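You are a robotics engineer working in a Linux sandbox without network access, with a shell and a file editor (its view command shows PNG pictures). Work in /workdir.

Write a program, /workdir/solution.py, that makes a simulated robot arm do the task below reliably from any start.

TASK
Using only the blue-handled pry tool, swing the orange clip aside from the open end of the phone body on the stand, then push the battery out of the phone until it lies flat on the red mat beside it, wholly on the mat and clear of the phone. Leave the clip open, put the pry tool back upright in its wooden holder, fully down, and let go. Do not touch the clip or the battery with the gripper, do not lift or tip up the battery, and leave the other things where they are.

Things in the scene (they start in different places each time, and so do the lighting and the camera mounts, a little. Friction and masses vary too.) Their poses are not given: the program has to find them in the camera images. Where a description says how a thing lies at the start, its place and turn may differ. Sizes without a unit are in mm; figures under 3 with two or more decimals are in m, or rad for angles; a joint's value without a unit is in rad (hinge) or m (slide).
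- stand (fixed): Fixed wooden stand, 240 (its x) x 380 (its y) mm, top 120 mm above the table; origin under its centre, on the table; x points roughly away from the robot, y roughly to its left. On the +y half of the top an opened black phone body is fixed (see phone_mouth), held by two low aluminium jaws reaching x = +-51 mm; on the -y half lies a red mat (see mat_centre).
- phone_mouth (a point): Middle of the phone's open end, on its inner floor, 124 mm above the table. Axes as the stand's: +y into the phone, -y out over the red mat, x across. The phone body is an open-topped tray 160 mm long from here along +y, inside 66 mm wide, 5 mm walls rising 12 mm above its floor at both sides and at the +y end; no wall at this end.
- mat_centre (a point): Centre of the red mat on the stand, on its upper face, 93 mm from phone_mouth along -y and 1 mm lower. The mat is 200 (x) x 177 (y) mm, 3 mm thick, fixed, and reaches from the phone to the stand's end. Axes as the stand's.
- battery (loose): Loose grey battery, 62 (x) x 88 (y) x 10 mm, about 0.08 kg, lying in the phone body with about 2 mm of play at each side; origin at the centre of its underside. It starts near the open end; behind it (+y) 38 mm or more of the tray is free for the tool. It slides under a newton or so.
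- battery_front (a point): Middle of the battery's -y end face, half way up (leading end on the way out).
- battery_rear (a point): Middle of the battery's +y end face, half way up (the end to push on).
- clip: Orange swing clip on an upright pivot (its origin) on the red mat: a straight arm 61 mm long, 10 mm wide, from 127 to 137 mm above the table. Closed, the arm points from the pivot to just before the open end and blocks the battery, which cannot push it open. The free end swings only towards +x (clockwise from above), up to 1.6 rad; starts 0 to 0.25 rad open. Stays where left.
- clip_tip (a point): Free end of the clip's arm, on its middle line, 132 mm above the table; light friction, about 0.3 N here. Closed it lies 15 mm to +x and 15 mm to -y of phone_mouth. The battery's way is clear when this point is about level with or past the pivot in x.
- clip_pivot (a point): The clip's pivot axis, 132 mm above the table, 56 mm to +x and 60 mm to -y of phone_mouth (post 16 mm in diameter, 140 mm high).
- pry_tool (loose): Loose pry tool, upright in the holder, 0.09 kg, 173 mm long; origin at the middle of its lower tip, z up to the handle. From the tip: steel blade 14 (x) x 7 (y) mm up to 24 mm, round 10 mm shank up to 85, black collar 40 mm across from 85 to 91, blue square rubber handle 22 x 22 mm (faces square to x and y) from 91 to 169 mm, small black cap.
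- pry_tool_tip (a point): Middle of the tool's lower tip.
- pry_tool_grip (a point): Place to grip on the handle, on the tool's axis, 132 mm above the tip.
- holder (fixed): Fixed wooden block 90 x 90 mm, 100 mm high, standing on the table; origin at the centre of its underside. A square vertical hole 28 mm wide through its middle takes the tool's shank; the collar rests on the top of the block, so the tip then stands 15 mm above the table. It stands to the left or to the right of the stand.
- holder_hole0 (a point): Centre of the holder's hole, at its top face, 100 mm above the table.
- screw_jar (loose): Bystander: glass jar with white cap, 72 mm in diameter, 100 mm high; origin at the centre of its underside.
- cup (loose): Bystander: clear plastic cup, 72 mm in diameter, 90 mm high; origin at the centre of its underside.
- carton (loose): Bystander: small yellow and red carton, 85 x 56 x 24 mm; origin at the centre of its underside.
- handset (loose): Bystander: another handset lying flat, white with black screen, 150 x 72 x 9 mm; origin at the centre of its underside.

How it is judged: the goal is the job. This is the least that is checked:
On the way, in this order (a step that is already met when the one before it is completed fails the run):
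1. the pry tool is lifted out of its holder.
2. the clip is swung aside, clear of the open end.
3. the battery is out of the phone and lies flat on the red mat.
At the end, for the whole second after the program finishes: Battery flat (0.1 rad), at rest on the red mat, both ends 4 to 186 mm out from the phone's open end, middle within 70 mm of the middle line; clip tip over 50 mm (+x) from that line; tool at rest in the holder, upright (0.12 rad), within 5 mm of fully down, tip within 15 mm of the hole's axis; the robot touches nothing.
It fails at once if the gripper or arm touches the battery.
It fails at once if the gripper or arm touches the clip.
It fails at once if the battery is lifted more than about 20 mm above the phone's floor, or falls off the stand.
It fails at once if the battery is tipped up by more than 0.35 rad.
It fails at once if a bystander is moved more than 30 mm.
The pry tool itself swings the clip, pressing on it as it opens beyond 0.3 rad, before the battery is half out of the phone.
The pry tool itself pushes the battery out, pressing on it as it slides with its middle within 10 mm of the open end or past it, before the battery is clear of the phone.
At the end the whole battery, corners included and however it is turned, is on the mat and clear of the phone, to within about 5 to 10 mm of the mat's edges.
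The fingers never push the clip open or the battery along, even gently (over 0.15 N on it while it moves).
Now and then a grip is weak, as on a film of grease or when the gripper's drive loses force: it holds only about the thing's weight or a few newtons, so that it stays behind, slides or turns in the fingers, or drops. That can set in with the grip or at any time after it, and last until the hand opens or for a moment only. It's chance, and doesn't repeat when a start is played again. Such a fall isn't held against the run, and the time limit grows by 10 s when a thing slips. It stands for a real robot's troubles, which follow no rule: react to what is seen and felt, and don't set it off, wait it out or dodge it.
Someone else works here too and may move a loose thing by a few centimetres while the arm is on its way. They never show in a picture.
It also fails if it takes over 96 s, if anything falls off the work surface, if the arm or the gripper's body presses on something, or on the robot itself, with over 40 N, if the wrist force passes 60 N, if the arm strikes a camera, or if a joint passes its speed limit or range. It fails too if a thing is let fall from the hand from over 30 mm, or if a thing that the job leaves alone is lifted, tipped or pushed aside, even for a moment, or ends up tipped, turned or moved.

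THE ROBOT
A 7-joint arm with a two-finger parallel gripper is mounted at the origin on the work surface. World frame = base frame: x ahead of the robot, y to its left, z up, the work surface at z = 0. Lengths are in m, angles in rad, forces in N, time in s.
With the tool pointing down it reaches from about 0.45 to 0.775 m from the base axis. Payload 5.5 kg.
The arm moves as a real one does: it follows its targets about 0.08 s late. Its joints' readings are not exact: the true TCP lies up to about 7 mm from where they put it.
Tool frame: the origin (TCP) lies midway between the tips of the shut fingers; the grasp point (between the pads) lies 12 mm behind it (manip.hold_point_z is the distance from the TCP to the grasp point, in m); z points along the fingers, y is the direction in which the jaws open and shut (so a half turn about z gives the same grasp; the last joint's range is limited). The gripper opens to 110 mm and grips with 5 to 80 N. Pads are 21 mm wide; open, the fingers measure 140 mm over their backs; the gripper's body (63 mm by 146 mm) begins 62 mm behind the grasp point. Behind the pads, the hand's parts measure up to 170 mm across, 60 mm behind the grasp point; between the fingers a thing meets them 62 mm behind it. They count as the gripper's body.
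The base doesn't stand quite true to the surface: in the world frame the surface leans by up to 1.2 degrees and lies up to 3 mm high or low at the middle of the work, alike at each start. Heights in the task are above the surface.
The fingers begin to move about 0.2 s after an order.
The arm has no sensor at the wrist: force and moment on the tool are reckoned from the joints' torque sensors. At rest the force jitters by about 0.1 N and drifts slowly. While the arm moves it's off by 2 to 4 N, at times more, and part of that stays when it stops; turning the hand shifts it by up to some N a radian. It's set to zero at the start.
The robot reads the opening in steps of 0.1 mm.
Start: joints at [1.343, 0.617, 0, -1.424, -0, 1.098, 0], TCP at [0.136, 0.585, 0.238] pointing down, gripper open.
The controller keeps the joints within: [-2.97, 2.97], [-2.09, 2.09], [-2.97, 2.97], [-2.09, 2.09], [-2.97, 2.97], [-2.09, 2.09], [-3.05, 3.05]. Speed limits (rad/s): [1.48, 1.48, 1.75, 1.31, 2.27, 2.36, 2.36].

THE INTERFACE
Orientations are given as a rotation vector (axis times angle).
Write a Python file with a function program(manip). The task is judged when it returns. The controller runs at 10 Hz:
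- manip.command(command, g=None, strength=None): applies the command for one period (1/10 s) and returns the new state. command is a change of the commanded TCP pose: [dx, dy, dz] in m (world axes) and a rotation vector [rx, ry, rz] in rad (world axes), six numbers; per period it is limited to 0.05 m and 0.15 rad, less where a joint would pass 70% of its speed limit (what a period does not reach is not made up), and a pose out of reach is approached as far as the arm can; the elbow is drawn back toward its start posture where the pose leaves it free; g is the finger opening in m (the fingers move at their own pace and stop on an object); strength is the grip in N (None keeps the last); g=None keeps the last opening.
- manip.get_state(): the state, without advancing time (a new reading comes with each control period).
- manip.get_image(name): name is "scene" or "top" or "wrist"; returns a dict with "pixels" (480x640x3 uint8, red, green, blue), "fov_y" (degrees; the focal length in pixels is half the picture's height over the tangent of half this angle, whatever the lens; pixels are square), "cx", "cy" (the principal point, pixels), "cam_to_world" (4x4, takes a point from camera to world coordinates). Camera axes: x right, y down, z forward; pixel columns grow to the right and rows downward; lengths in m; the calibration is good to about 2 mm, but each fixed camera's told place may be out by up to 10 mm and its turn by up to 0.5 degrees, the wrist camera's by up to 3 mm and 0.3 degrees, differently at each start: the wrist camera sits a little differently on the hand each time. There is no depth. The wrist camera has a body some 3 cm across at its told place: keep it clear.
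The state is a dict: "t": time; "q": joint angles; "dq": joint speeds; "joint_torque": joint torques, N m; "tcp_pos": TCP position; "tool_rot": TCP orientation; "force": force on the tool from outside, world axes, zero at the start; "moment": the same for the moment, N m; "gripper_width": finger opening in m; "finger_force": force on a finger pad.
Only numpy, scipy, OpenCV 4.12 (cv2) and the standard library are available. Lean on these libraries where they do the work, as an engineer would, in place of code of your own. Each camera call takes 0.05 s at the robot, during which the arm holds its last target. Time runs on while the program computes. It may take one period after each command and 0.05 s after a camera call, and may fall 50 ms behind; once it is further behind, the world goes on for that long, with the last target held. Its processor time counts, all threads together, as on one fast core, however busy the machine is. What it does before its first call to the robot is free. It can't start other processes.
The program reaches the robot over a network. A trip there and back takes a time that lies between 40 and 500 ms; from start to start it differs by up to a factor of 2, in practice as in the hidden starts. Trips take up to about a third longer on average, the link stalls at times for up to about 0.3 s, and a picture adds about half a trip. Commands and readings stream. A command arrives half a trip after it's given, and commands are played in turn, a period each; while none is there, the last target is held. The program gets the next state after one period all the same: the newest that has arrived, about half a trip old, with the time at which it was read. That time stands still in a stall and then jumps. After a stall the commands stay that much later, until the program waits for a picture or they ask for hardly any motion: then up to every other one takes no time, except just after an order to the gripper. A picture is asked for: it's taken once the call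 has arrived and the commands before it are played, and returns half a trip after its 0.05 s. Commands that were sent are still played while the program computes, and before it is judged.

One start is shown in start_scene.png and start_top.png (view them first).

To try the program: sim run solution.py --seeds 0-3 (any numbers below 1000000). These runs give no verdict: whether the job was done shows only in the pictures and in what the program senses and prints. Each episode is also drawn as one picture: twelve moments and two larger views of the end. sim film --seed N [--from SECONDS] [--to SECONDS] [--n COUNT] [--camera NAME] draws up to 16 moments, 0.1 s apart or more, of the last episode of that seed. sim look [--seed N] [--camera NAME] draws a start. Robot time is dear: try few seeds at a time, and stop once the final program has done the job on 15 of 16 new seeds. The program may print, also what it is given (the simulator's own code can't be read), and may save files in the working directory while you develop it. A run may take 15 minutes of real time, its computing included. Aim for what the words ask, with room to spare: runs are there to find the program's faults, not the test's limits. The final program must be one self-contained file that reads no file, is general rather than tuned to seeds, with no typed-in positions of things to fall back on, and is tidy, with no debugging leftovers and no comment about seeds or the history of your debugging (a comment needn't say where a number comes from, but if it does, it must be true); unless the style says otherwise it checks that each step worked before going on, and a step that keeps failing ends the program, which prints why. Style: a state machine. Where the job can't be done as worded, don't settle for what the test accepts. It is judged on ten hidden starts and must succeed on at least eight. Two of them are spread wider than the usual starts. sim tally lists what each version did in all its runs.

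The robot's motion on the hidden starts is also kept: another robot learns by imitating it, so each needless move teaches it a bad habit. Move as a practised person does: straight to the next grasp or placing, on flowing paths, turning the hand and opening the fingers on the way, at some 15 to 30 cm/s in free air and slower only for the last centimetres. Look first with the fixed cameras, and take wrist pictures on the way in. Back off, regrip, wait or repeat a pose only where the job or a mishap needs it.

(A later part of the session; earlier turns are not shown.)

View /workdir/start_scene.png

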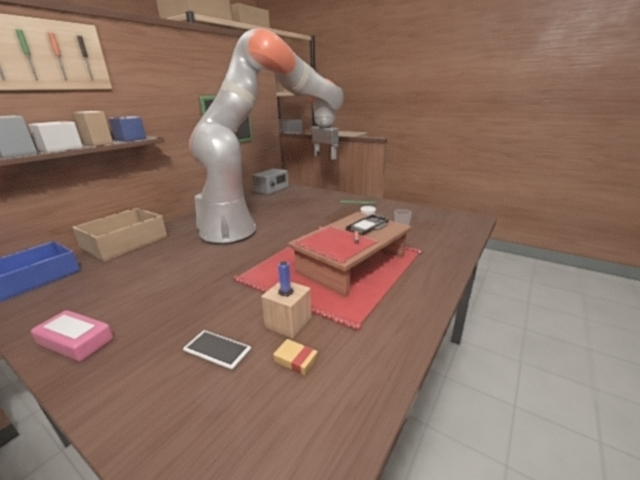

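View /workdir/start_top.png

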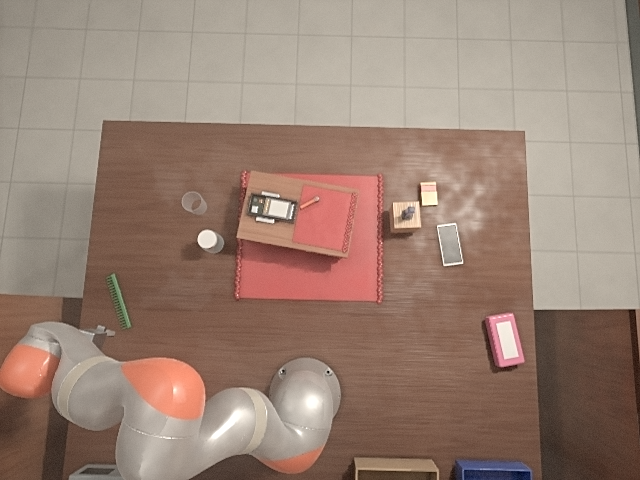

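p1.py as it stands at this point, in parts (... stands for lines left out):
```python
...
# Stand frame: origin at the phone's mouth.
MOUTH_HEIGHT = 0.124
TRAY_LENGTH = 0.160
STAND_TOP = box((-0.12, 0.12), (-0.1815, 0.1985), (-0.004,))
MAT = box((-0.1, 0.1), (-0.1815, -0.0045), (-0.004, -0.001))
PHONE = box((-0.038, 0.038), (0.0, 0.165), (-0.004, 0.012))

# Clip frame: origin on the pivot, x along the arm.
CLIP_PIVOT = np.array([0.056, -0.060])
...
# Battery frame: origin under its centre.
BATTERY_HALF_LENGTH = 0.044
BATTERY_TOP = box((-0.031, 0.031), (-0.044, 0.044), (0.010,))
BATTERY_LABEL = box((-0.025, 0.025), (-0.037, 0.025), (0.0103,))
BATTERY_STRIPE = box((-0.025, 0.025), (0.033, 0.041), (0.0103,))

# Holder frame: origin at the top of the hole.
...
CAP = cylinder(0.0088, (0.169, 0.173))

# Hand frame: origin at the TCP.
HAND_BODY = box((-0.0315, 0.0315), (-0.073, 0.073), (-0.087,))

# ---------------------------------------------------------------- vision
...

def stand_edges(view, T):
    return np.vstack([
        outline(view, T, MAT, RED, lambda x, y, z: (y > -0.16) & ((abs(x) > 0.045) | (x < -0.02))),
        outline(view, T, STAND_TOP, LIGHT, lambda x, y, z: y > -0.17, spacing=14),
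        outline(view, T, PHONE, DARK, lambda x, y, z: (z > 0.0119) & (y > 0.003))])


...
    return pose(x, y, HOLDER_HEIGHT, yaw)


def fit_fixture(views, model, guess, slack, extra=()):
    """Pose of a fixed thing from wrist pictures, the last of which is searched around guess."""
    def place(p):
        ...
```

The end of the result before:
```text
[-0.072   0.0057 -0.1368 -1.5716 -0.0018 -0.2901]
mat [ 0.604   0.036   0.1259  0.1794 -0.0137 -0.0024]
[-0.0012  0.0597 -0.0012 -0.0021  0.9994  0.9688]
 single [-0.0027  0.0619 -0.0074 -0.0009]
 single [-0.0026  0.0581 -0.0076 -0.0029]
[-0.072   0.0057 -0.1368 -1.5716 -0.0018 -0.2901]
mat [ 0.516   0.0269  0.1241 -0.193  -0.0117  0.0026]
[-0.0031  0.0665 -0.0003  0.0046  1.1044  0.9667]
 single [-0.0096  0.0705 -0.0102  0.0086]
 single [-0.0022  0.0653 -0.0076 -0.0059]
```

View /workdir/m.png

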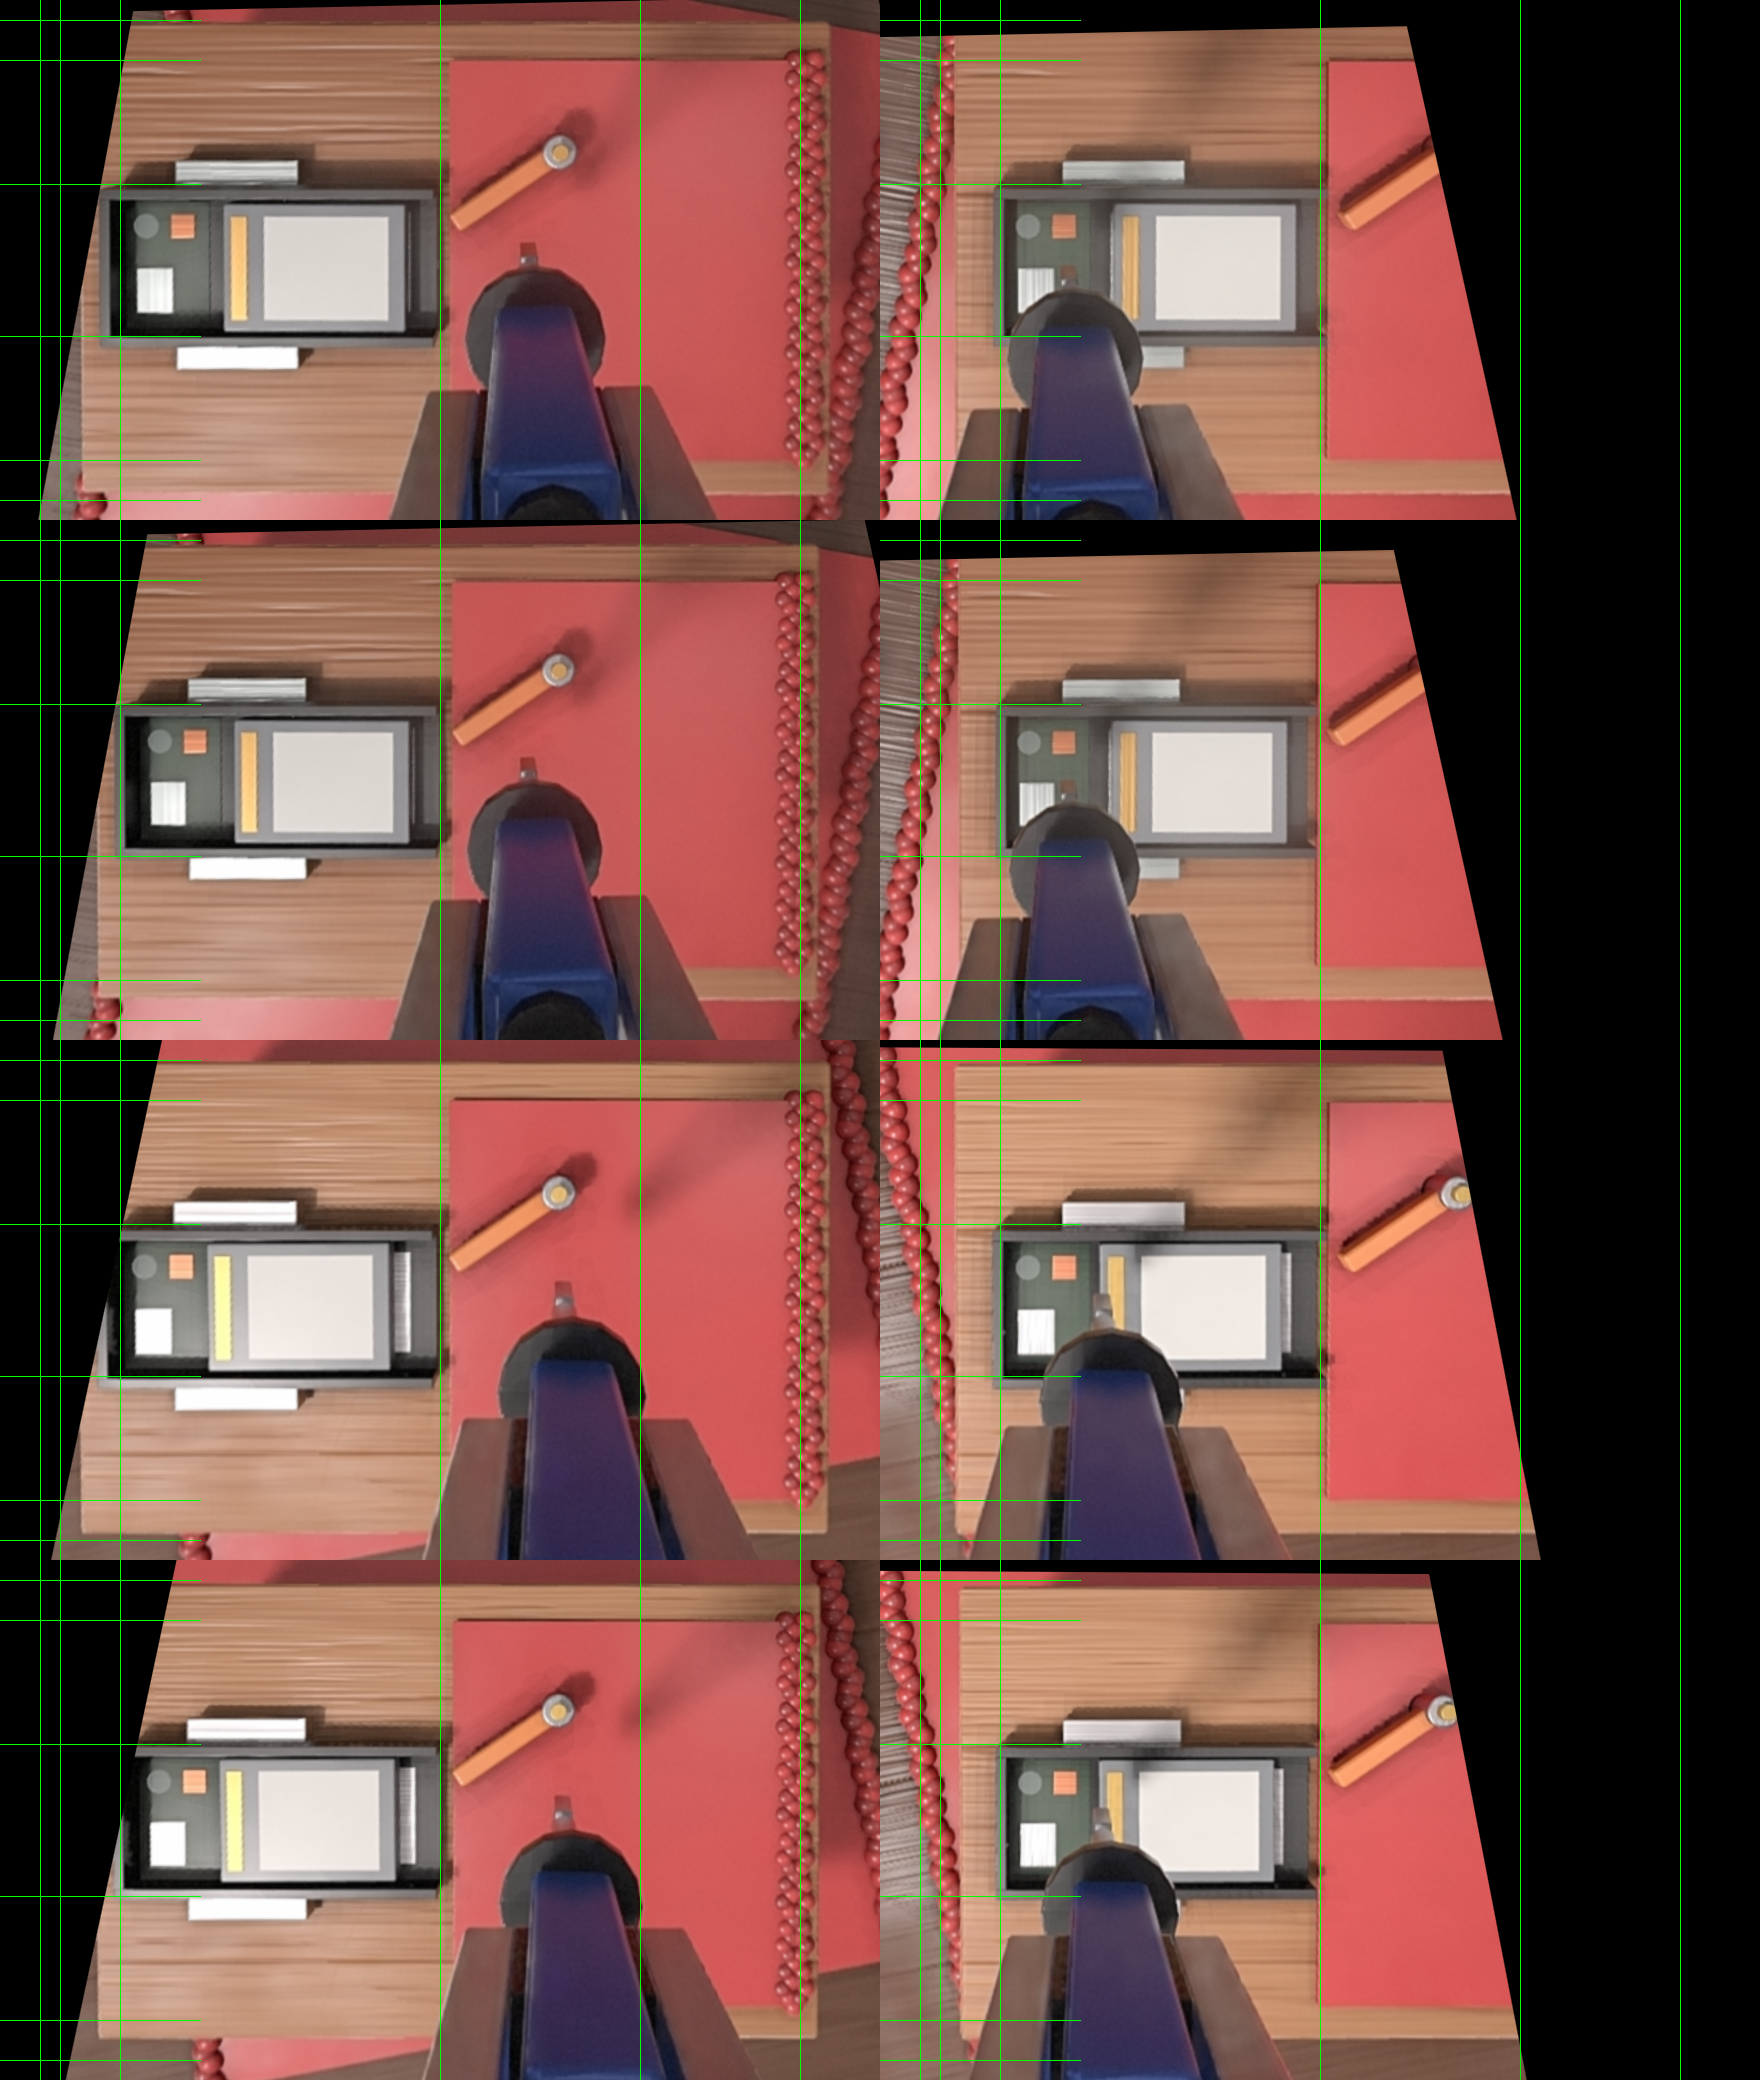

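```bash
cd /workdir; python3 - <<'E'
s=open('p1.py').read()
s=s.replace("STAND_TOP = box((-0.12, 0.12), (-0.1815, 0.1985), (-0.004,))","STAND_TOP = box((-0.1188, 0.1188), (-0.197, 0.181), (-0.004,))")
s=s.replace("PHONE = box((-0.038, 0.038), (0.0, 0.165), (-0.004, 0.012))\n","")
s=s.replace("(-0.037, 0.025), (0.0103,)","(-0.036, 0.024), (0.0103,)").replace("(0.033, 0.041)","(0.032, 0.040)")
s=s.replace('''        outline(view, T, MAT, RED, lambda x, y, z: (y > -0.16) & ((abs(x) > 0.045) | (x < -0.02))),
        outline(view, T, STAND_TOP, LIGHT, lambda x, y, z: y > -0.17, spacing=14),
        outline(view, T, PHONE, DARK, lambda x, y, z: (z > 0.0119) & (y > 0.003))])''','''        outline(view, T, MAT, RED, lambda x, y, z: (y > -0.16) & (abs(x) > 0.04)),
        outline(view, T, STAND_TOP, LIGHT, lambda x, y, z: y > -0.17, spacing=14)])''')
s=s.replace("HAND_BODY = box((-0.0315, 0.0315), (-0.073, 0.073), (-0.087,))","HAND_BODY = box((-0.0315, 0.06), (-0.1, 0.1), (-0.0965,))")
s+='''

def tool_in_holder(view, holder):
    """Pose of the tool standing in the holder, or None if it is not there."""
    def place(p):
        return holder @ pose(p[0], p[1], p[2] - COLLAR_HEIGHT, p[3])

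    shifts = span(0.012, 0.002)
    start, _ = max((best_of(view, tool_edges, place, combinations(shifts, shifts, [0.0], [yaw]), 0.002)
                    for yaw in span(0.75, 0.25)), key=lambda found: found[1])
    tool = place(refine([(view, tool_edges, place)], start, (0.005, 0.005, 0.002, 0.3)))
    return tool if score_of(view, tool_edges, tool) > 0.45 else None


def tool_in_fingers(view, grip):
    """Pose of the tool in the hand frame, sought around grip, and the score of the fit.

    Between flat pads the tool can only slide in their plane and turn about their normal.
    """
    at_pads = pose(z=GRIP_HEIGHT)

    def place(p):
        slid = pose(p[0], p[3], p[1], pitch=p[2])
        return view.hand @ grip @ at_pads @ slid @ np.linalg.inv(at_pads)

    def fit(start):
        parts = [(view, tool_edges, place)]
        T = place(refine(parts, start, (0.002, 0.005, 0.05, 0.002), reaches=(8, 4, 3)))
        return np.linalg.inv(view.hand) @ T, score_of(view, tool_edges, T)

    found = fit(np.zeros(4))
    if found[1] < 0.7:
        start, _ = max((best_of(view, tool_edges, place,
                                combinations(span(0.008, 0.002), np.arange(-0.046, 0.014, 0.002),
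                                             pitch + span(0.075, 0.025), [0.0]), 0.002)
                        for pitch in span(0.525, 0.175)), key=lambda found: found[1])
        found = max(found, fit(start), key=lambda found: found[1])
    return found


def clip_pose(stand, opening):
    return stand @ pose(*CLIP_PIVOT, 0.0, CLIP_SHUT - opening)


def clip_opening(view, stand):
    """How far the clip is open, or None if it is not seen."""
    def place(p):
        return clip_pose(stand, p[0])

    start, _ = best_of(view, clip_edges, place, combinations(np.arange(-0.04, 1.66, 0.02)), 0.003)
    found = refine([(view, clip_edges, place)], start, (0.1,), reaches=(5, 3))
    return found[0] if score_of(view, clip_edges, place(found)) > 0.4 else None


def battery_place(view, stand):
    """The battery's (x, y, yaw) on the stand, or None if it is not seen."""
    def place(p):
        return stand @ pose(p[0], p[1], 0.0, p[2])

    for width, turn in ((0.006, 0.1), (0.045, 0.5)):
        start, _ = best_of(view, battery_edges, place,
                           combinations(span(width, 0.003), span(0.135, 0.003), span(turn, 0.1)), 0.003)
        found = refine([(view, battery_edges, place)], start, (0.005, 0.005, 0.1), reaches=(5, 3))
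        if score_of(view, battery_edges, place(found)) > 0.6:
            return found
    return None
'''
open('p1.py','w').write(s)
E
cat > p2.py <<'E'


# ---------------------------------------------------------------- motion

PERIOD = 0.1
FAST, BRISK, WORK, SLOW = 0.28, 0.18, 0.10, 0.06
TURN_RATE = 0.9
BLEND = np.array([1, 3, 4, 3, 1]) / 12
OPEN, GRIP_FORCE, BLOCKED_FORCE = 0.06, 25.0, 14.0
HAND_DOWN = pose(pitch=np.pi)


class Dropped(Exception):
    """The fingers have shut on nothing."""


class Blocked(Exception):
    """The hand or its load has run into something."""


class GiveUp(Exception):
    """The job cannot go on."""


def measured_pose(state):
    T = pose(*state["tcp_pos"])
    T[:3, :3] = Rotation.from_rotvec(state["tool_rot"]).as_matrix()
    return T


def raised(T, height):
    return pose(z=height) @ T


def around_base(start, goal, speed):
    """Legs from start to goal that curve round the arm's base."""
    ends = np.array([start[:3, 3], goal[:3, 3]])
    polar = np.c_[np.hypot(ends[:, 0], ends[:, 1]), np.arctan2(ends[:, 1], ends[:, 0]), ends[:, 2]]
    turn = Slerp([0, 1], Rotation.from_matrix([start[:3, :3], goal[:3, :3]]))
    legs = []
    for share in np.linspace(0, 1, 13)[1:]:
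        radius, bearing, height = polar[0] + share * (polar[1] - polar[0])
        T = pose(radius * np.cos(bearing), radius * np.sin(bearing), height)
        T[:3, :3] = turn(share).as_matrix()
        legs.append((T, speed))
    return legs


class Arm:
    """Smooth paths, the fingers and the wrist camera."""

    def __init__(self, manip):
        self.manip = manip
        self.target = measured_pose(manip.get_state())
        self.mount = np.linalg.inv(self.target) @ manip.get_image("wrist")["cam_to_world"]
        self.holding = False

    def step(self, change, opening=None):
        state = self.manip.command(change, g=opening, strength=GRIP_FORCE)
        self.target[:3, 3] += change[:3]
        self.target[:3, :3] = Rotation.from_rotvec(change[3:]).as_matrix() @ self.target[:3, :3]
        return state

    def move(self, legs, opening=None, guarded=False):
        """Pass through (hand pose, speed) legs without stopping, rounding the corners."""
        poses = np.array([self.target] + [T for T, _ in legs])
        turns = Rotation.from_matrix(poses[:, :3, :3])
        knots = np.c_[poses[:, :3, 3], (turns * turns[0].inv()).as_rotvec()]
        gaps = np.diff(knots, axis=0)
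        times = np.append(0, np.cumsum(np.maximum(
            np.linalg.norm(gaps[:, :3], axis=1) / [speed for _, speed in legs],
            np.linalg.norm(gaps[:, 3:], axis=1) / TURN_RATE) + 1e-6))
        margin = len(BLEND) - 1
        ticks = np.arange(-margin, np.ceil(times[-1] / PERIOD) + margin + 1) * PERIOD
        path = np.array([np.convolve(np.interp(ticks, times, k), BLEND, "valid") for k in knots.T]).T
        turns = Rotation.from_rotvec(path[:, 3:])
        changes = np.c_[np.diff(path[:, :3], axis=0), (turns[1:] * turns[:-1].inv()).as_rotvec()]
        rest_force = np.array(self.manip.get_state()["force"])
        for change in changes:
            state = self.step(change, opening)
            if self.holding and state["gripper_width"] < HANDLE_WIDTH / 2:
                for share in (0.6, 0.3, 0.1):
                    self.step(change * share)
                raise Dropped
            if guarded and np.linalg.norm(state["force"] - rest_force) > BLOCKED_FORCE:
                self.step(-change)
                raise Blocked

    def fingers(self, opening, periods):
        for _ in range(periods):
            state = self.step(np.zeros(6), opening)
        return state

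    def look(self):
        """A wrist picture, with the hand's pose at that moment."""
        view = View(self.manip.get_image("wrist"))
        view.hand = view.camera @ np.linalg.inv(self.mount)
        if np.linalg.norm(view.hand[:3, 3] - self.target[:3, 3]) > 0.002:
            # A joint's speed or range has cut the last path short.
            self.fingers(None, 3)
            view = View(self.manip.get_image("wrist"))
            view.hand = view.camera @ np.linalg.inv(self.mount)
            self.target = view.hand.copy()
        view.hide(view.hand, HAND_BODY)
        return view

    def hide_fingers(self, view):
        inner = self.manip.get_state()["gripper_width"] / 2
        for side in (1, -1):
            view.hide(view.hand, box((-0.011, 0.011), (side * inner, side * (inner + 0.018)), (0, -0.08)))


# ---------------------------------------------------------------- the job

HOVER = 0.09                # fingers this far above their place on the handle
CARRY_HEIGHT = 0.185        # tool tip, above the table
HOP_HEIGHT = 0.04           # tool tip, above the phone's floor, as are the next two
CLIP_PUSH_HEIGHT = 0.006
BATTERY_PUSH_HEIGHT = 0.0042
CLIP_PUSH_RADIUS = 0.046
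CLIP_GOAL, CLIP_CLEAR = 1.2, 0.9
BATTERY_GOAL = -0.085       # y of its centre
SLIP = 0.003                # shift of the tip in the hand that calls for a new grip
MAX_VISITS = {"inspect": 16, "look_at_holder": 8}


class Job:
    """The state machine: each state is a method that returns the next one."""

    def __init__(self, manip):
        self.manip = manip
        self.arm = Arm(manip)
        self.stand = self.holder = self.tool = None
        self.stand_views, self.holder_views = [], []
        self.grip = None        # the tool in the hand frame
        self.first_grip = None  # the same when it was gripped, and as the camera then saw it
        self.opening, self.battery = 0.0, None
        self.work_done = False

    def run(self):
        state, visits = self.survey, {}
        while state is not None:
            name = state.__name__
            visits[name] = visits.get(name, 0) + 1
            if visits[name] > MAX_VISITS.get(name, 5):
                raise GiveUp(f"the step '{name}' keeps failing")
            try:
                state = state()
            except Dropped:
                print(f"{name}: the tool has left the fingers")
                state = self.recover
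            except Blocked:
                print(f"{name}: ran into something")
                state = self.back_off

    # -- helpers

    def hand_for(self, tool):
        return tool @ np.linalg.inv(self.grip)

    def tip_at(self, x, y, z):
        """Hand pose that holds the tool upright with its tip at a point in the stand frame."""
        return self.hand_for(pose(*apply(self.stand, (x, y, z)), yaw_of(self.stand)))

    def tip_now(self):
        return (np.linalg.inv(self.stand) @ self.arm.target @ self.grip)[:3, 3]

    def hand_on_handle(self, tool):
        grasp = apply(tool, (0, 0, GRIP_HEIGHT - self.manip.hold_point_z))
        return pose(*grasp, yaw_of(tool)) @ HAND_DOWN

    def beside_clip(self, opening, gap):
        """Where the blade stands to leave a gap to the clip's arm at this opening."""
        angle = CLIP_SHUT - opening
        along, back = np.array([np.cos(angle), np.sin(angle)]), np.array([-np.sin(angle), np.cos(angle)])
        return CLIP_PIVOT + CLIP_PUSH_RADIUS * along + (CLIP_HALF_WIDTH + BLADE_HALF @ abs(back) + gap) * back

    def behind_battery(self):
        """Where the blade goes down behind the battery."""
        x, y, yaw = self.battery
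        rear = y + BATTERY_HALF_LENGTH / np.cos(yaw)
        return np.array([x, min(rear + 0.016, (rear + TRAY_LENGTH - 0.004) / 2)])

    def battery_is_out(self):
        x, y, yaw = self.battery
        corners = apply(pose(x, y, 0.0, yaw), BATTERY_TOP)
        return (abs(corners[:, 0]) < 0.095).all() and (abs(corners[:, 1] + 0.093) < 0.08).all()

    def hop_to(self, point):
        """Legs that take the tip up clear of the stand's things and over a point."""
        x, y, z = self.tip_now()
        up = [(self.tip_at(x, y, 0.028), BRISK)] if z < 0.025 else []
        return up + [(self.tip_at(*point, HOP_HEIGHT), BRISK)]

    def check_grip(self, view):
        """Follow the tool in the fingers; tell whether it still sits as it was gripped."""
        if self.manip.get_state()["gripper_width"] < HANDLE_WIDTH / 2:
            raise Dropped
        gripped, seen_then = self.first_grip
        seen, score = tool_in_fingers(view, seen_then)
        now = seen @ np.linalg.inv(seen_then) @ gripped
        shift = np.linalg.norm(now[:3, 3] - gripped[:3, 3])
        firm = shift < SLIP
        self.grip = gripped if firm else now
        if not firm:
            print(f"the tool has slipped: its tip is {shift * 1000:.0f} mm off")
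        self.arm.hide_fingers(view)
        for shape in (SHANK, COLLAR, HANDLE):
            view.hide(view.hand @ self.grip, shape)
        return firm

    # -- states

    def survey(self):
        top = View(self.manip.get_image("top"))
        self.stand, self.holder = rough_stand(top), rough_holder(top)
        if self.stand is None or self.holder is None:
            print("survey: the stand or the holder is not seen")
            return self.survey
        return self.reach

    def reach(self):
        hover = raised(self.hand_on_handle(raised(self.holder, -COLLAR_HEIGHT)), HOVER)
        self.arm.move(around_base(self.arm.target, hover, FAST), opening=OPEN)
        return self.look_at_holder

    def look_at_holder(self):
        view = self.arm.look()
        self.arm.hide_fingers(view)
        if not self.holder_views:
            holder, score = fit_fixture([view], holder_edges, self.holder, 0.032)
            if score < 0.5:
                print("look_at_holder: the holder is not where the top camera saw it")
                return self.survey
            # Most of the top camera's error is the same at the stand.
            self.stand[:2, 3] += holder[:2, 3] - self.holder[:2, 3]
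            self.holder, self.holder_views = holder, [view]
        self.tool = tool_in_holder(view, self.holder)
        if self.tool is None:
            raise GiveUp("the tool is not in its holder")
        return None if self.work_done else self.grasp

    def grasp(self):
        on_handle = self.hand_on_handle(self.tool)
        legs = [(raised(on_handle, height), BRISK) for height in (0.06, 0.015)
                if self.arm.target[2, 3] > on_handle[2, 3] + height]
        self.arm.move(legs + [(on_handle, SLOW)], guarded=True)
        self.arm.fingers(0.0, 5)
        view = self.arm.look()
        state = self.manip.get_state()
        if abs(state["gripper_width"] - HANDLE_WIDTH) > 0.004:
            print(f"grasp: the fingers are {state['gripper_width'] * 1000:.0f} mm apart")
            self.arm.fingers(OPEN, 5)
            return self.look_at_holder
        # The fingers have drawn the tool to their middle and squared it up.
        x, _, z = (np.linalg.inv(view.hand) @ self.tool)[:3, 3]
        seen, score = tool_in_fingers(view, pose(x, 0.0, z) @ HAND_DOWN)
        self.grip = seen.copy()
        self.grip[2, 3] = z
        self.first_grip = self.grip, seen
        self.arm.holding = True
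        return self.carry

    def carry(self):
        clear = raised(self.arm.target, COLLAR_HEIGHT + 0.06)
        point = self.beside_clip(self.opening, 0.008) if self.opening < CLIP_CLEAR else self.behind_battery()
        over = self.tip_at(*point, CARRY_HEIGHT - MOUTH_HEIGHT)
        self.arm.move([(clear, BRISK)] + around_base(clear, over, FAST))
        return self.inspect

    def inspect(self):
        """Look at the grip and the stand, and choose what is still to be done."""
        view = self.arm.look()
        firm = self.check_grip(view)
        if len(self.stand_views) < 2:
            slack = 0.004 if self.stand_views else 0.028
            stand, score = fit_fixture(self.stand_views + [view], stand_edges, self.stand, slack)
            if score < 0.5:
                print("inspect: the stand is not seen")
                return self.inspect
            self.stand = stand
            self.stand_views.append(view)
        opening, battery = clip_opening(view, self.stand), battery_place(view, self.stand)
        if opening is None or battery is None:
            print("inspect: the clip or the battery is not seen")
            self.arm.move(self.hop_to((-0.03, 0.0)))
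            return self.inspect
        self.opening, self.battery = opening, battery
        self.work_done = opening >= CLIP_CLEAR and self.battery_is_out()
        if self.work_done or not firm:
            return self.bring_back
        return self.swing_clip if opening < CLIP_CLEAR else self.push_battery

    def swing_clip(self):
        start = self.beside_clip(self.opening, 0.008)
        legs = self.hop_to(start) if np.linalg.norm(self.tip_now()[:2] - start) > 0.025 else []
        legs += [(self.tip_at(*start, 0.022), BRISK), (self.tip_at(*start, CLIP_PUSH_HEIGHT), SLOW)]
        legs += [(self.tip_at(*self.beside_clip(opening, 0.0), CLIP_PUSH_HEIGHT), SLOW)
                 for opening in np.linspace(self.opening, CLIP_GOAL, 8)]
        legs += [(self.tip_at(*self.beside_clip(CLIP_GOAL, 0.004), 0.028), WORK),
                 (self.tip_at(*self.behind_battery(), HOP_HEIGHT), FAST)]
        self.arm.move(legs, guarded=True)
        return self.inspect

    def push_battery(self):
        x, y = self.behind_battery()
        if self.battery[1] + BATTERY_HALF_LENGTH > TRAY_LENGTH - 0.014:
            raise GiveUp("there is no room for the blade behind the battery")
        tip = self.tip_now()
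        far = np.linalg.norm(tip[:2] - (x, y)) > 0.025 or tip[2] < 0.025
        legs = self.hop_to((x, y)) if far else []
        end = BATTERY_GOAL + BATTERY_HALF_LENGTH + BLADE_HALF[1]
        legs += [(self.tip_at(x, y, 0.022), WORK), (self.tip_at(x, y, BATTERY_PUSH_HEIGHT), SLOW),
                 (self.tip_at(x, max(y - 0.02, end), BATTERY_PUSH_HEIGHT), SLOW),
                 (self.tip_at(x, end, BATTERY_PUSH_HEIGHT), WORK)]
        self.arm.move(legs, guarded=True)
        return self.inspect

    def bring_back(self):
        x, y, z = self.tip_now()
        over = self.hand_for(pose(*self.holder[:3, 3] + (0, 0, 0.06), yaw_of(self.holder)))
        legs = [(self.tip_at(x, y + 0.004, z + 0.015), WORK)] if z < 0.02 else []
        up = self.tip_at(x, y, max(z, CARRY_HEIGHT - MOUTH_HEIGHT))
        self.arm.move(legs + [(up, BRISK)] + around_base(up, over, FAST))
        return self.stow

    def stow(self):
        self.check_grip(self.arm.look())
        seated = self.hand_for(pose(*apply(self.holder, (0, 0, 0.001 - COLLAR_HEIGHT)), yaw_of(self.holder)))
        self.arm.move([(raised(seated, COLLAR_HEIGHT + 0.025), BRISK), (raised(seated, 0.015), BRISK),
                       (seated, SLOW)], guarded=True)
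        self.arm.holding = False
        self.arm.fingers(OPEN, 4)
        if self.work_done:
            self.arm.move([(raised(self.arm.target, HOVER), BRISK)])
        return self.look_at_holder

    def back_off(self):
        """Go straight up from whatever was in the way, and look again."""
        if not self.arm.holding:
            self.arm.move([(raised(self.arm.target, 0.05), BRISK)])
            return self.reach
        tip = (self.arm.target @ self.grip)[:3, 3]
        at_holder = np.linalg.norm(tip[:2] - self.holder[:2, 3]) < 0.08
        level = (self.holder if at_holder else self.stand)[2, 3] + 0.05
        self.arm.move([(raised(self.arm.target, level - tip[2]), BRISK)])
        return self.stow if at_holder else self.inspect

    def recover(self):
        self.arm.holding = False
        return self.reach


def program(manip):
    try:
        Job(manip).run()
        print("done: the clip is open, the battery is on the mat, the tool is in its holder")
    except GiveUp as reason:
        print(f"stopped: {reason}")
E
cat > dbg.py <<'E'


import pickle, time
_program=program
np.set_printoptions(suppress=True,precision=4,linewidth=200)
def par(T): return np.r_[T[:3,3],Rotation.from_matrix(T[:3,:3]).as_euler('ZYX')]
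class Rec:
    def __init__(s,m): s.m=m; s.ims=[]; s.st=[]; s.hold_point_z=m.hold_point_z; s.tag=''
    def get_state(s): return s.m.get_state()
    def command(s,c,g=None,strength=None):
        st=s.m.command(c,g=g,strength=strength); s.st.append((s.tag,np.array(c),g,st)); return st
    def get_image(s,n):
        im=s.m.get_image(n); s.ims.append((s.tag,n,im,s.m.get_state())); return im
def _wrapf(name,show):
    f=globals()[name]
    def g(*a,**k):
        r=f(*a,**k); print('     ',name,show(r,a)); return r
    globals()[name]=g
_wrapf('fit_fixture',lambda r,a:(par(r[0]),round(float(r[1]),2)))
_wrapf('tool_in_fingers',lambda r,a:(par(r[0]@HAND_DOWN),round(float(r[1]),2)))
_wrapf('tool_in_holder',lambda r,a:None if r is None else (par(np.linalg.inv(a[1])@r),round(float(score_of(a[0],tool_edges,r)),2)))
_wrapf('clip_opening',lambda r,a:None if r is None else (round(float(r),2),round(float(score_of(a[0],clip_edges,clip_pose(a[1],r))),2)))
_wrapf('battery_place',lambda r,a:None if r is None else (r,round(float(score_of(a[0],battery_edges,a[1]@pose(r[0],r[1],0,r[2]))),2)))
def program(m):
    r=Rec(m)
    for n in [n for n in vars(Job) if n in 'survey reach look_at_holder grasp carry inspect swing_clip push_battery bring_back stow back_off recover find_fallen pick_up'.split()]:
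        def mk(n,f):
            def g(self):
                r.tag=n; st=m.get_state(); print(f"{st['t']:.1f} {n} w={st['gripper_width']:.4f} ff={st['finger_force']:.1f}"); return f(self)
            g.__name__=n; return g
        setattr(Job,n,mk(n,getattr(Job,n)))
    try: _program(r)
    finally: pickle.dump((r.ims,r.st),open('data/log_%d.pkl'%(time.time()*1000),'wb'))
E
cat p1.py p2.py > solution.py; cat solution.py dbg.py > dev.py; sim run dev.py --seeds 2
```

```text
seed 2: ran (22.39 s, 0.56 s of it while the program computed)
  peaks (forces smoothed over 0.04 s; joint_speed as a share of its limit): {'wrist_N': 2.59, 'joint_speed': 0.38}
  printed:
    0.1 survey w=0.1105 ff=0.0
    0.6 reach w=0.1105 ff=0.0
    5.4 look_at_holder w=0.0600 ff=0.0
          fit_fixture (array([ 0.582 , -0.3639,  0.1047, -0.0519, -0.0075, -0.0015]), 0.9)
          tool_in_holder (array([-0.0029, -0.0007, -0.0882, -0.013 ,  0.    ,  0.    ]), 0.84)
    5.7 grasp w=0.0600 ff=0.0
          tool_in_fingers (array([-0.0049, -0.0007,  0.1206,  0.    , -0.0467, -0.    ]), 0.76)
    7.5 carry w=0.0219 ff=24.9
    9.8 inspect w=0.0219 ff=24.9
          tool_in_fingers (array([-0.0049, -0.0008,  0.1208,  0.    , -0.048 , -0.    ]), 0.83)
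          fit_fixture (array([ 0.5536, -0.0397,  0.1249, -0.1691, -0.0155,  0.001 ]), 0.82)
          clip_opening (0.07, 0.98)
          battery_place (array([-0.0006,  0.0635, -0.0065]), 0.99)
    10.1 swing_clip w=0.0219 ff=24.9
    12.8 inspect w=0.0219 ff=24.9
          tool_in_fingers (array([-0.0022, -0.0007,  0.12  , -0.    , -0.0288, -0.    ]), 0.72)
          fit_fixture (array([ 0.553 , -0.0388,  0.1264, -0.1631, -0.0236, -0.0066]), 0.8)
          clip_opening (1.11, 0.95)
          battery_place (array([-0.0003,  0.0634, -0.0125]), 0.99)
    13.0 push_battery w=0.0219 ff=24.9
    15.7 inspect w=0.0219 ff=24.9
          tool_in_fingers (array([-0.0045, -0.0008,  0.1205,  0.    , -0.0441,  0.    ]), 0.83)
          clip_opening (1.14, 0.9)
          battery_place (array([-0.0007, -0.0841, -0.039 ]), 0.99)
    16.0 bring_back w=0.0219 ff=24.9
    17.9 stow w=0.0219 ff=24.9
          tool_in_fingers (array([-0.0051, -0.0008,  0.1214,  0.    , -0.0512, -0.    ]), 0.78)
    20.9 look_at_holder w=0.0600 ff=0.0
          tool_in_holder (array([ 0.0011,  0.0001, -0.0866, -0.0013,  0.    ,  0.    ]), 0.83)
    done: the clip is open, the battery is on the mat, the tool is in its holder
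seed 2 drawn, picture: /workdir/pics/film_15_2.png
1 run
```

View /workdir/pics/film_15_2.png

```bash
cd /workdir; cat > lib.py <<'E'
from solution import *
import pickle,glob,time
np.set_printoptions(suppress=True,precision=4,linewidth=160)
def par(T): return np.r_[T[:3,3],Rotation.from_matrix(T[:3,:3]).as_euler('ZYX')]
def views(f):
    ims,st=pickle.load(open(f,'rb')); mount=np.linalg.inv(measured_pose(ims[0][3]))@ims[0][2]['cam_to_world']; V=[]
    for tag,n,im,s in ims[1:]:
        v=View(im); v.tag=tag; v.name=n; v.state=s
        if n=='wrist': v.hand=v.camera@np.linalg.inv(mount); v.hide(v.hand,HAND_BODY)
        V.append(v)
    return V,st
def draw(v,items,k=1.5,crop=None):
    im=cv2.resize(v.rgb[...,::-1].astype(np.uint8),None,fx=k,fy=k); im[cv2.resize(v.clear,None,fx=k,fy=k)==0]//=2
    for model,T in items:
        E=model(v,T); P,u,n=find_edges(v,T,E,3)
        for a in (v.project(T,E[:,0])+.5)*k-.5: cv2.circle(im,np.int32(a),1,(255,255,0))
        for a in (u+.5)*k-.5: cv2.circle(im,np.int32(a),1,(0,255,0))
    return im
E
cat > t7.py <<'E'
from lib import *
V,st=views(sorted(glob.glob('data/log*'))[-1]); out=[]
H,_=fit_fixture([V[1]],holder_edges,rough_holder(V[0]),.03)
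out.append(draw(V[1],[(tool_edges,tool_in_holder(V[1],H))],3)[450:1350,750:1290])
for v in V[2:7]:
    g,s=tool_in_fingers(v,pose(0,0,.12)@HAND_DOWN); print(par(g@HAND_DOWN),s); out.append(draw(v,[(tool_edges,v.hand@g)],3)[450:1350,750:1290])
cv2.imwrite('m.png',np.vstack([np.hstack(out[:3]),np.hstack(out[3:])]))
for tag,c,g,s in st:
    if tag in('grasp','stow'): print(tag,round(s['t'],2),g,round(s['gripper_width'],4),round(s['finger_force'],1),s['tcp_pos'][2].round(4),s['force'].round(1))
E
python3 t7.py
```

View /workdir/m.png

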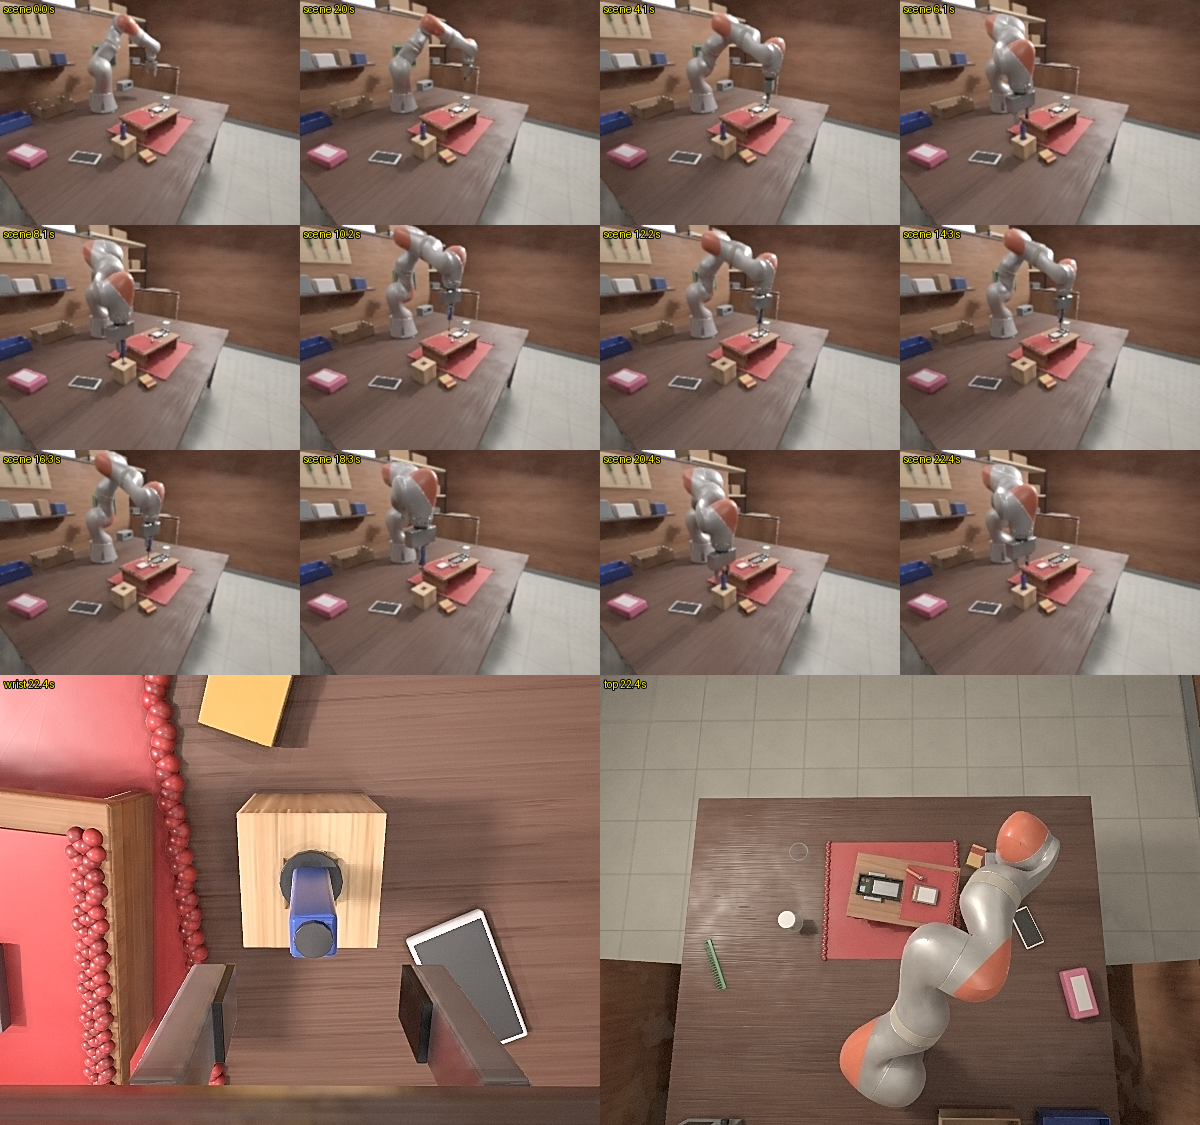

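```text
[-0.0049 -0.0007  0.1206  0.     -0.047  -0.    ] 0.7635922241356498
[-0.0049 -0.0008  0.1207  0.     -0.0474 -0.    ] 0.8309082900386858
[-0.0022 -0.0007  0.12    0.     -0.0281  0.    ] 0.7187389745392159
[-0.0045 -0.0008  0.1205  0.     -0.044   0.    ] 0.8278289514139288
[-0.005  -0.0008  0.1214 -0.     -0.0508  0.    ] 0.7836673308458831
grasp 5.79 None 0.06 0.0 0.2245 [-2.7 -1.1  0.4]
grasp 5.89 None 0.06 0.0 0.2239 [-2.6 -1.1  0.9]
grasp 5.99 None 0.06 0.0 0.2208 [-2.6 -1.1  1.4]
grasp 6.09 None 0.06 0.0 0.2129 [-1.6 -0.1  0.7]
grasp 6.19 None 0.06 0.0 0.1998 [-1.8 -1.8  0.9]
grasp 6.29 None 0.06 0.0 0.1835 [-0.3 -3.3 -0.4]
grasp 6.39 None 0.06 0.0 0.1676 [-1.8 -1.6 -1.1]
grasp 6.49 None 0.06 0.0 0.1546 [-3.3 -2.4 -1.6]
grasp 6.59 None 0.06 0.0 0.1455 [-2.9 -1.6 -0.8]
grasp 6.69 None 0.06 0.0 0.1401 [-2.4 -1.7 -0.9]
grasp 6.78 None 0.06 0.0 0.1375 [-1.2 -1.9 -0.9]
grasp 6.89 0.0 0.06 0.0 0.1362 [-0.9 -1.3 -0.1]
grasp 6.99 0.0 0.06 0.0 0.136 [-1.4 -1.3 -0.1]
grasp 7.09 0.0 0.0594 0.0 0.136 [-1.4 -1.4 -0.2]
grasp 7.19 0.0 0.0309 0.0 0.136 [-1.2 -1.4 -0. ]
grasp 7.29 0.0 0.0219 24.9 0.136 [-1.7 -1.4  0.6]
stow 18.15 None 0.0219 24.9 0.2842 [-1.9 -1.5 -1. ]
stow 18.25 None 0.0219 24.9 0.2837 [-1.8 -1.2 -0. ]
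stow 18.35 None 0.0219 24.9 0.2804 [-1.8 -0.9  0.3]
stow 18.45 None 0.0219 24.9 0.2722 [-2.5 -1.5  0.8]
stow 18.55 None 0.0219 24.9 0.2586 [-2.3 -1.  -1.6]
stow 18.65 None 0.0219 24.9 0.2416 [-1.2 -2.7 -0.7]
stow 18.75 None 0.0219 24.9 0.2237 [-2.3 -0.9 -1.7]
stow 18.85 None 0.0219 24.9 0.2057 [-0.9 -0.8 -0.6]
stow 18.95 None 0.0219 24.9 0.188 [-2.1 -0.7 -1.2]
stow 19.05 None 0.0219 24.9 0.1718 [-2.5 -2.  -1.9]
stow 19.15 None 0.0219 24.9 0.1589 [-2.  -0.5 -1.8]
stow 19.25 None 0.0219 24.9 0.1498 [-1.8 -0.9 -1.2]
stow 19.35 None 0.0219 24.9 0.1444 [-1.1 -1.4 -1.2]
stow 19.45 None 0.0219 24.9 0.1416 [-0.8 -1.2 -1.6]
stow 19.55 0.06 0.0219 24.9 0.1405 [-1.4 -1.2 -1.7]
stow 19.65 0.06 0.0219 24.9 0.1403 [-1.6 -1.1 -1.5]
stow 19.75 0.06 0.0225 0.0 0.1403 [-1.6 -1.  -0.7]
stow 19.85 0.06 0.0492 0.0 0.1403 [-1.6 -1.2 -0.5]
stow 19.95 None 0.0587 0.0 0.1403 [-1.4 -1.1 -0.6]
stow 20.05 None 0.0599 0.0 0.1409 [-1.9 -1.5 -1.1]
stow 20.15 None 0.06 0.0 0.1441 [-2.3 -1.7 -1.8]
stow 20.25 None 0.06 0.0 0.1523 [-1.8 -1.3 -2.4]
stow 20.35 None 0.06 0.0 0.1659 [-1.9 -2.3 -1.9]
stow 20.45 None 0.06 0.0 0.1829 [-1.5 -2.2 -0.5]
stow 20.55 None 0.06 0.0 0.2003 [-0.9 -2.  -1.1]
stow 20.65 None 0.06 0.0 0.2151 [-1.6 -0.9 -0.1]
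stow 20.75 None 0.06 0.0 0.2249 [-2.5 -1.7  0. ]
stow 20.85 None 0.06 0.0 0.2293 [-2.2 -2.1 -0.2]
```

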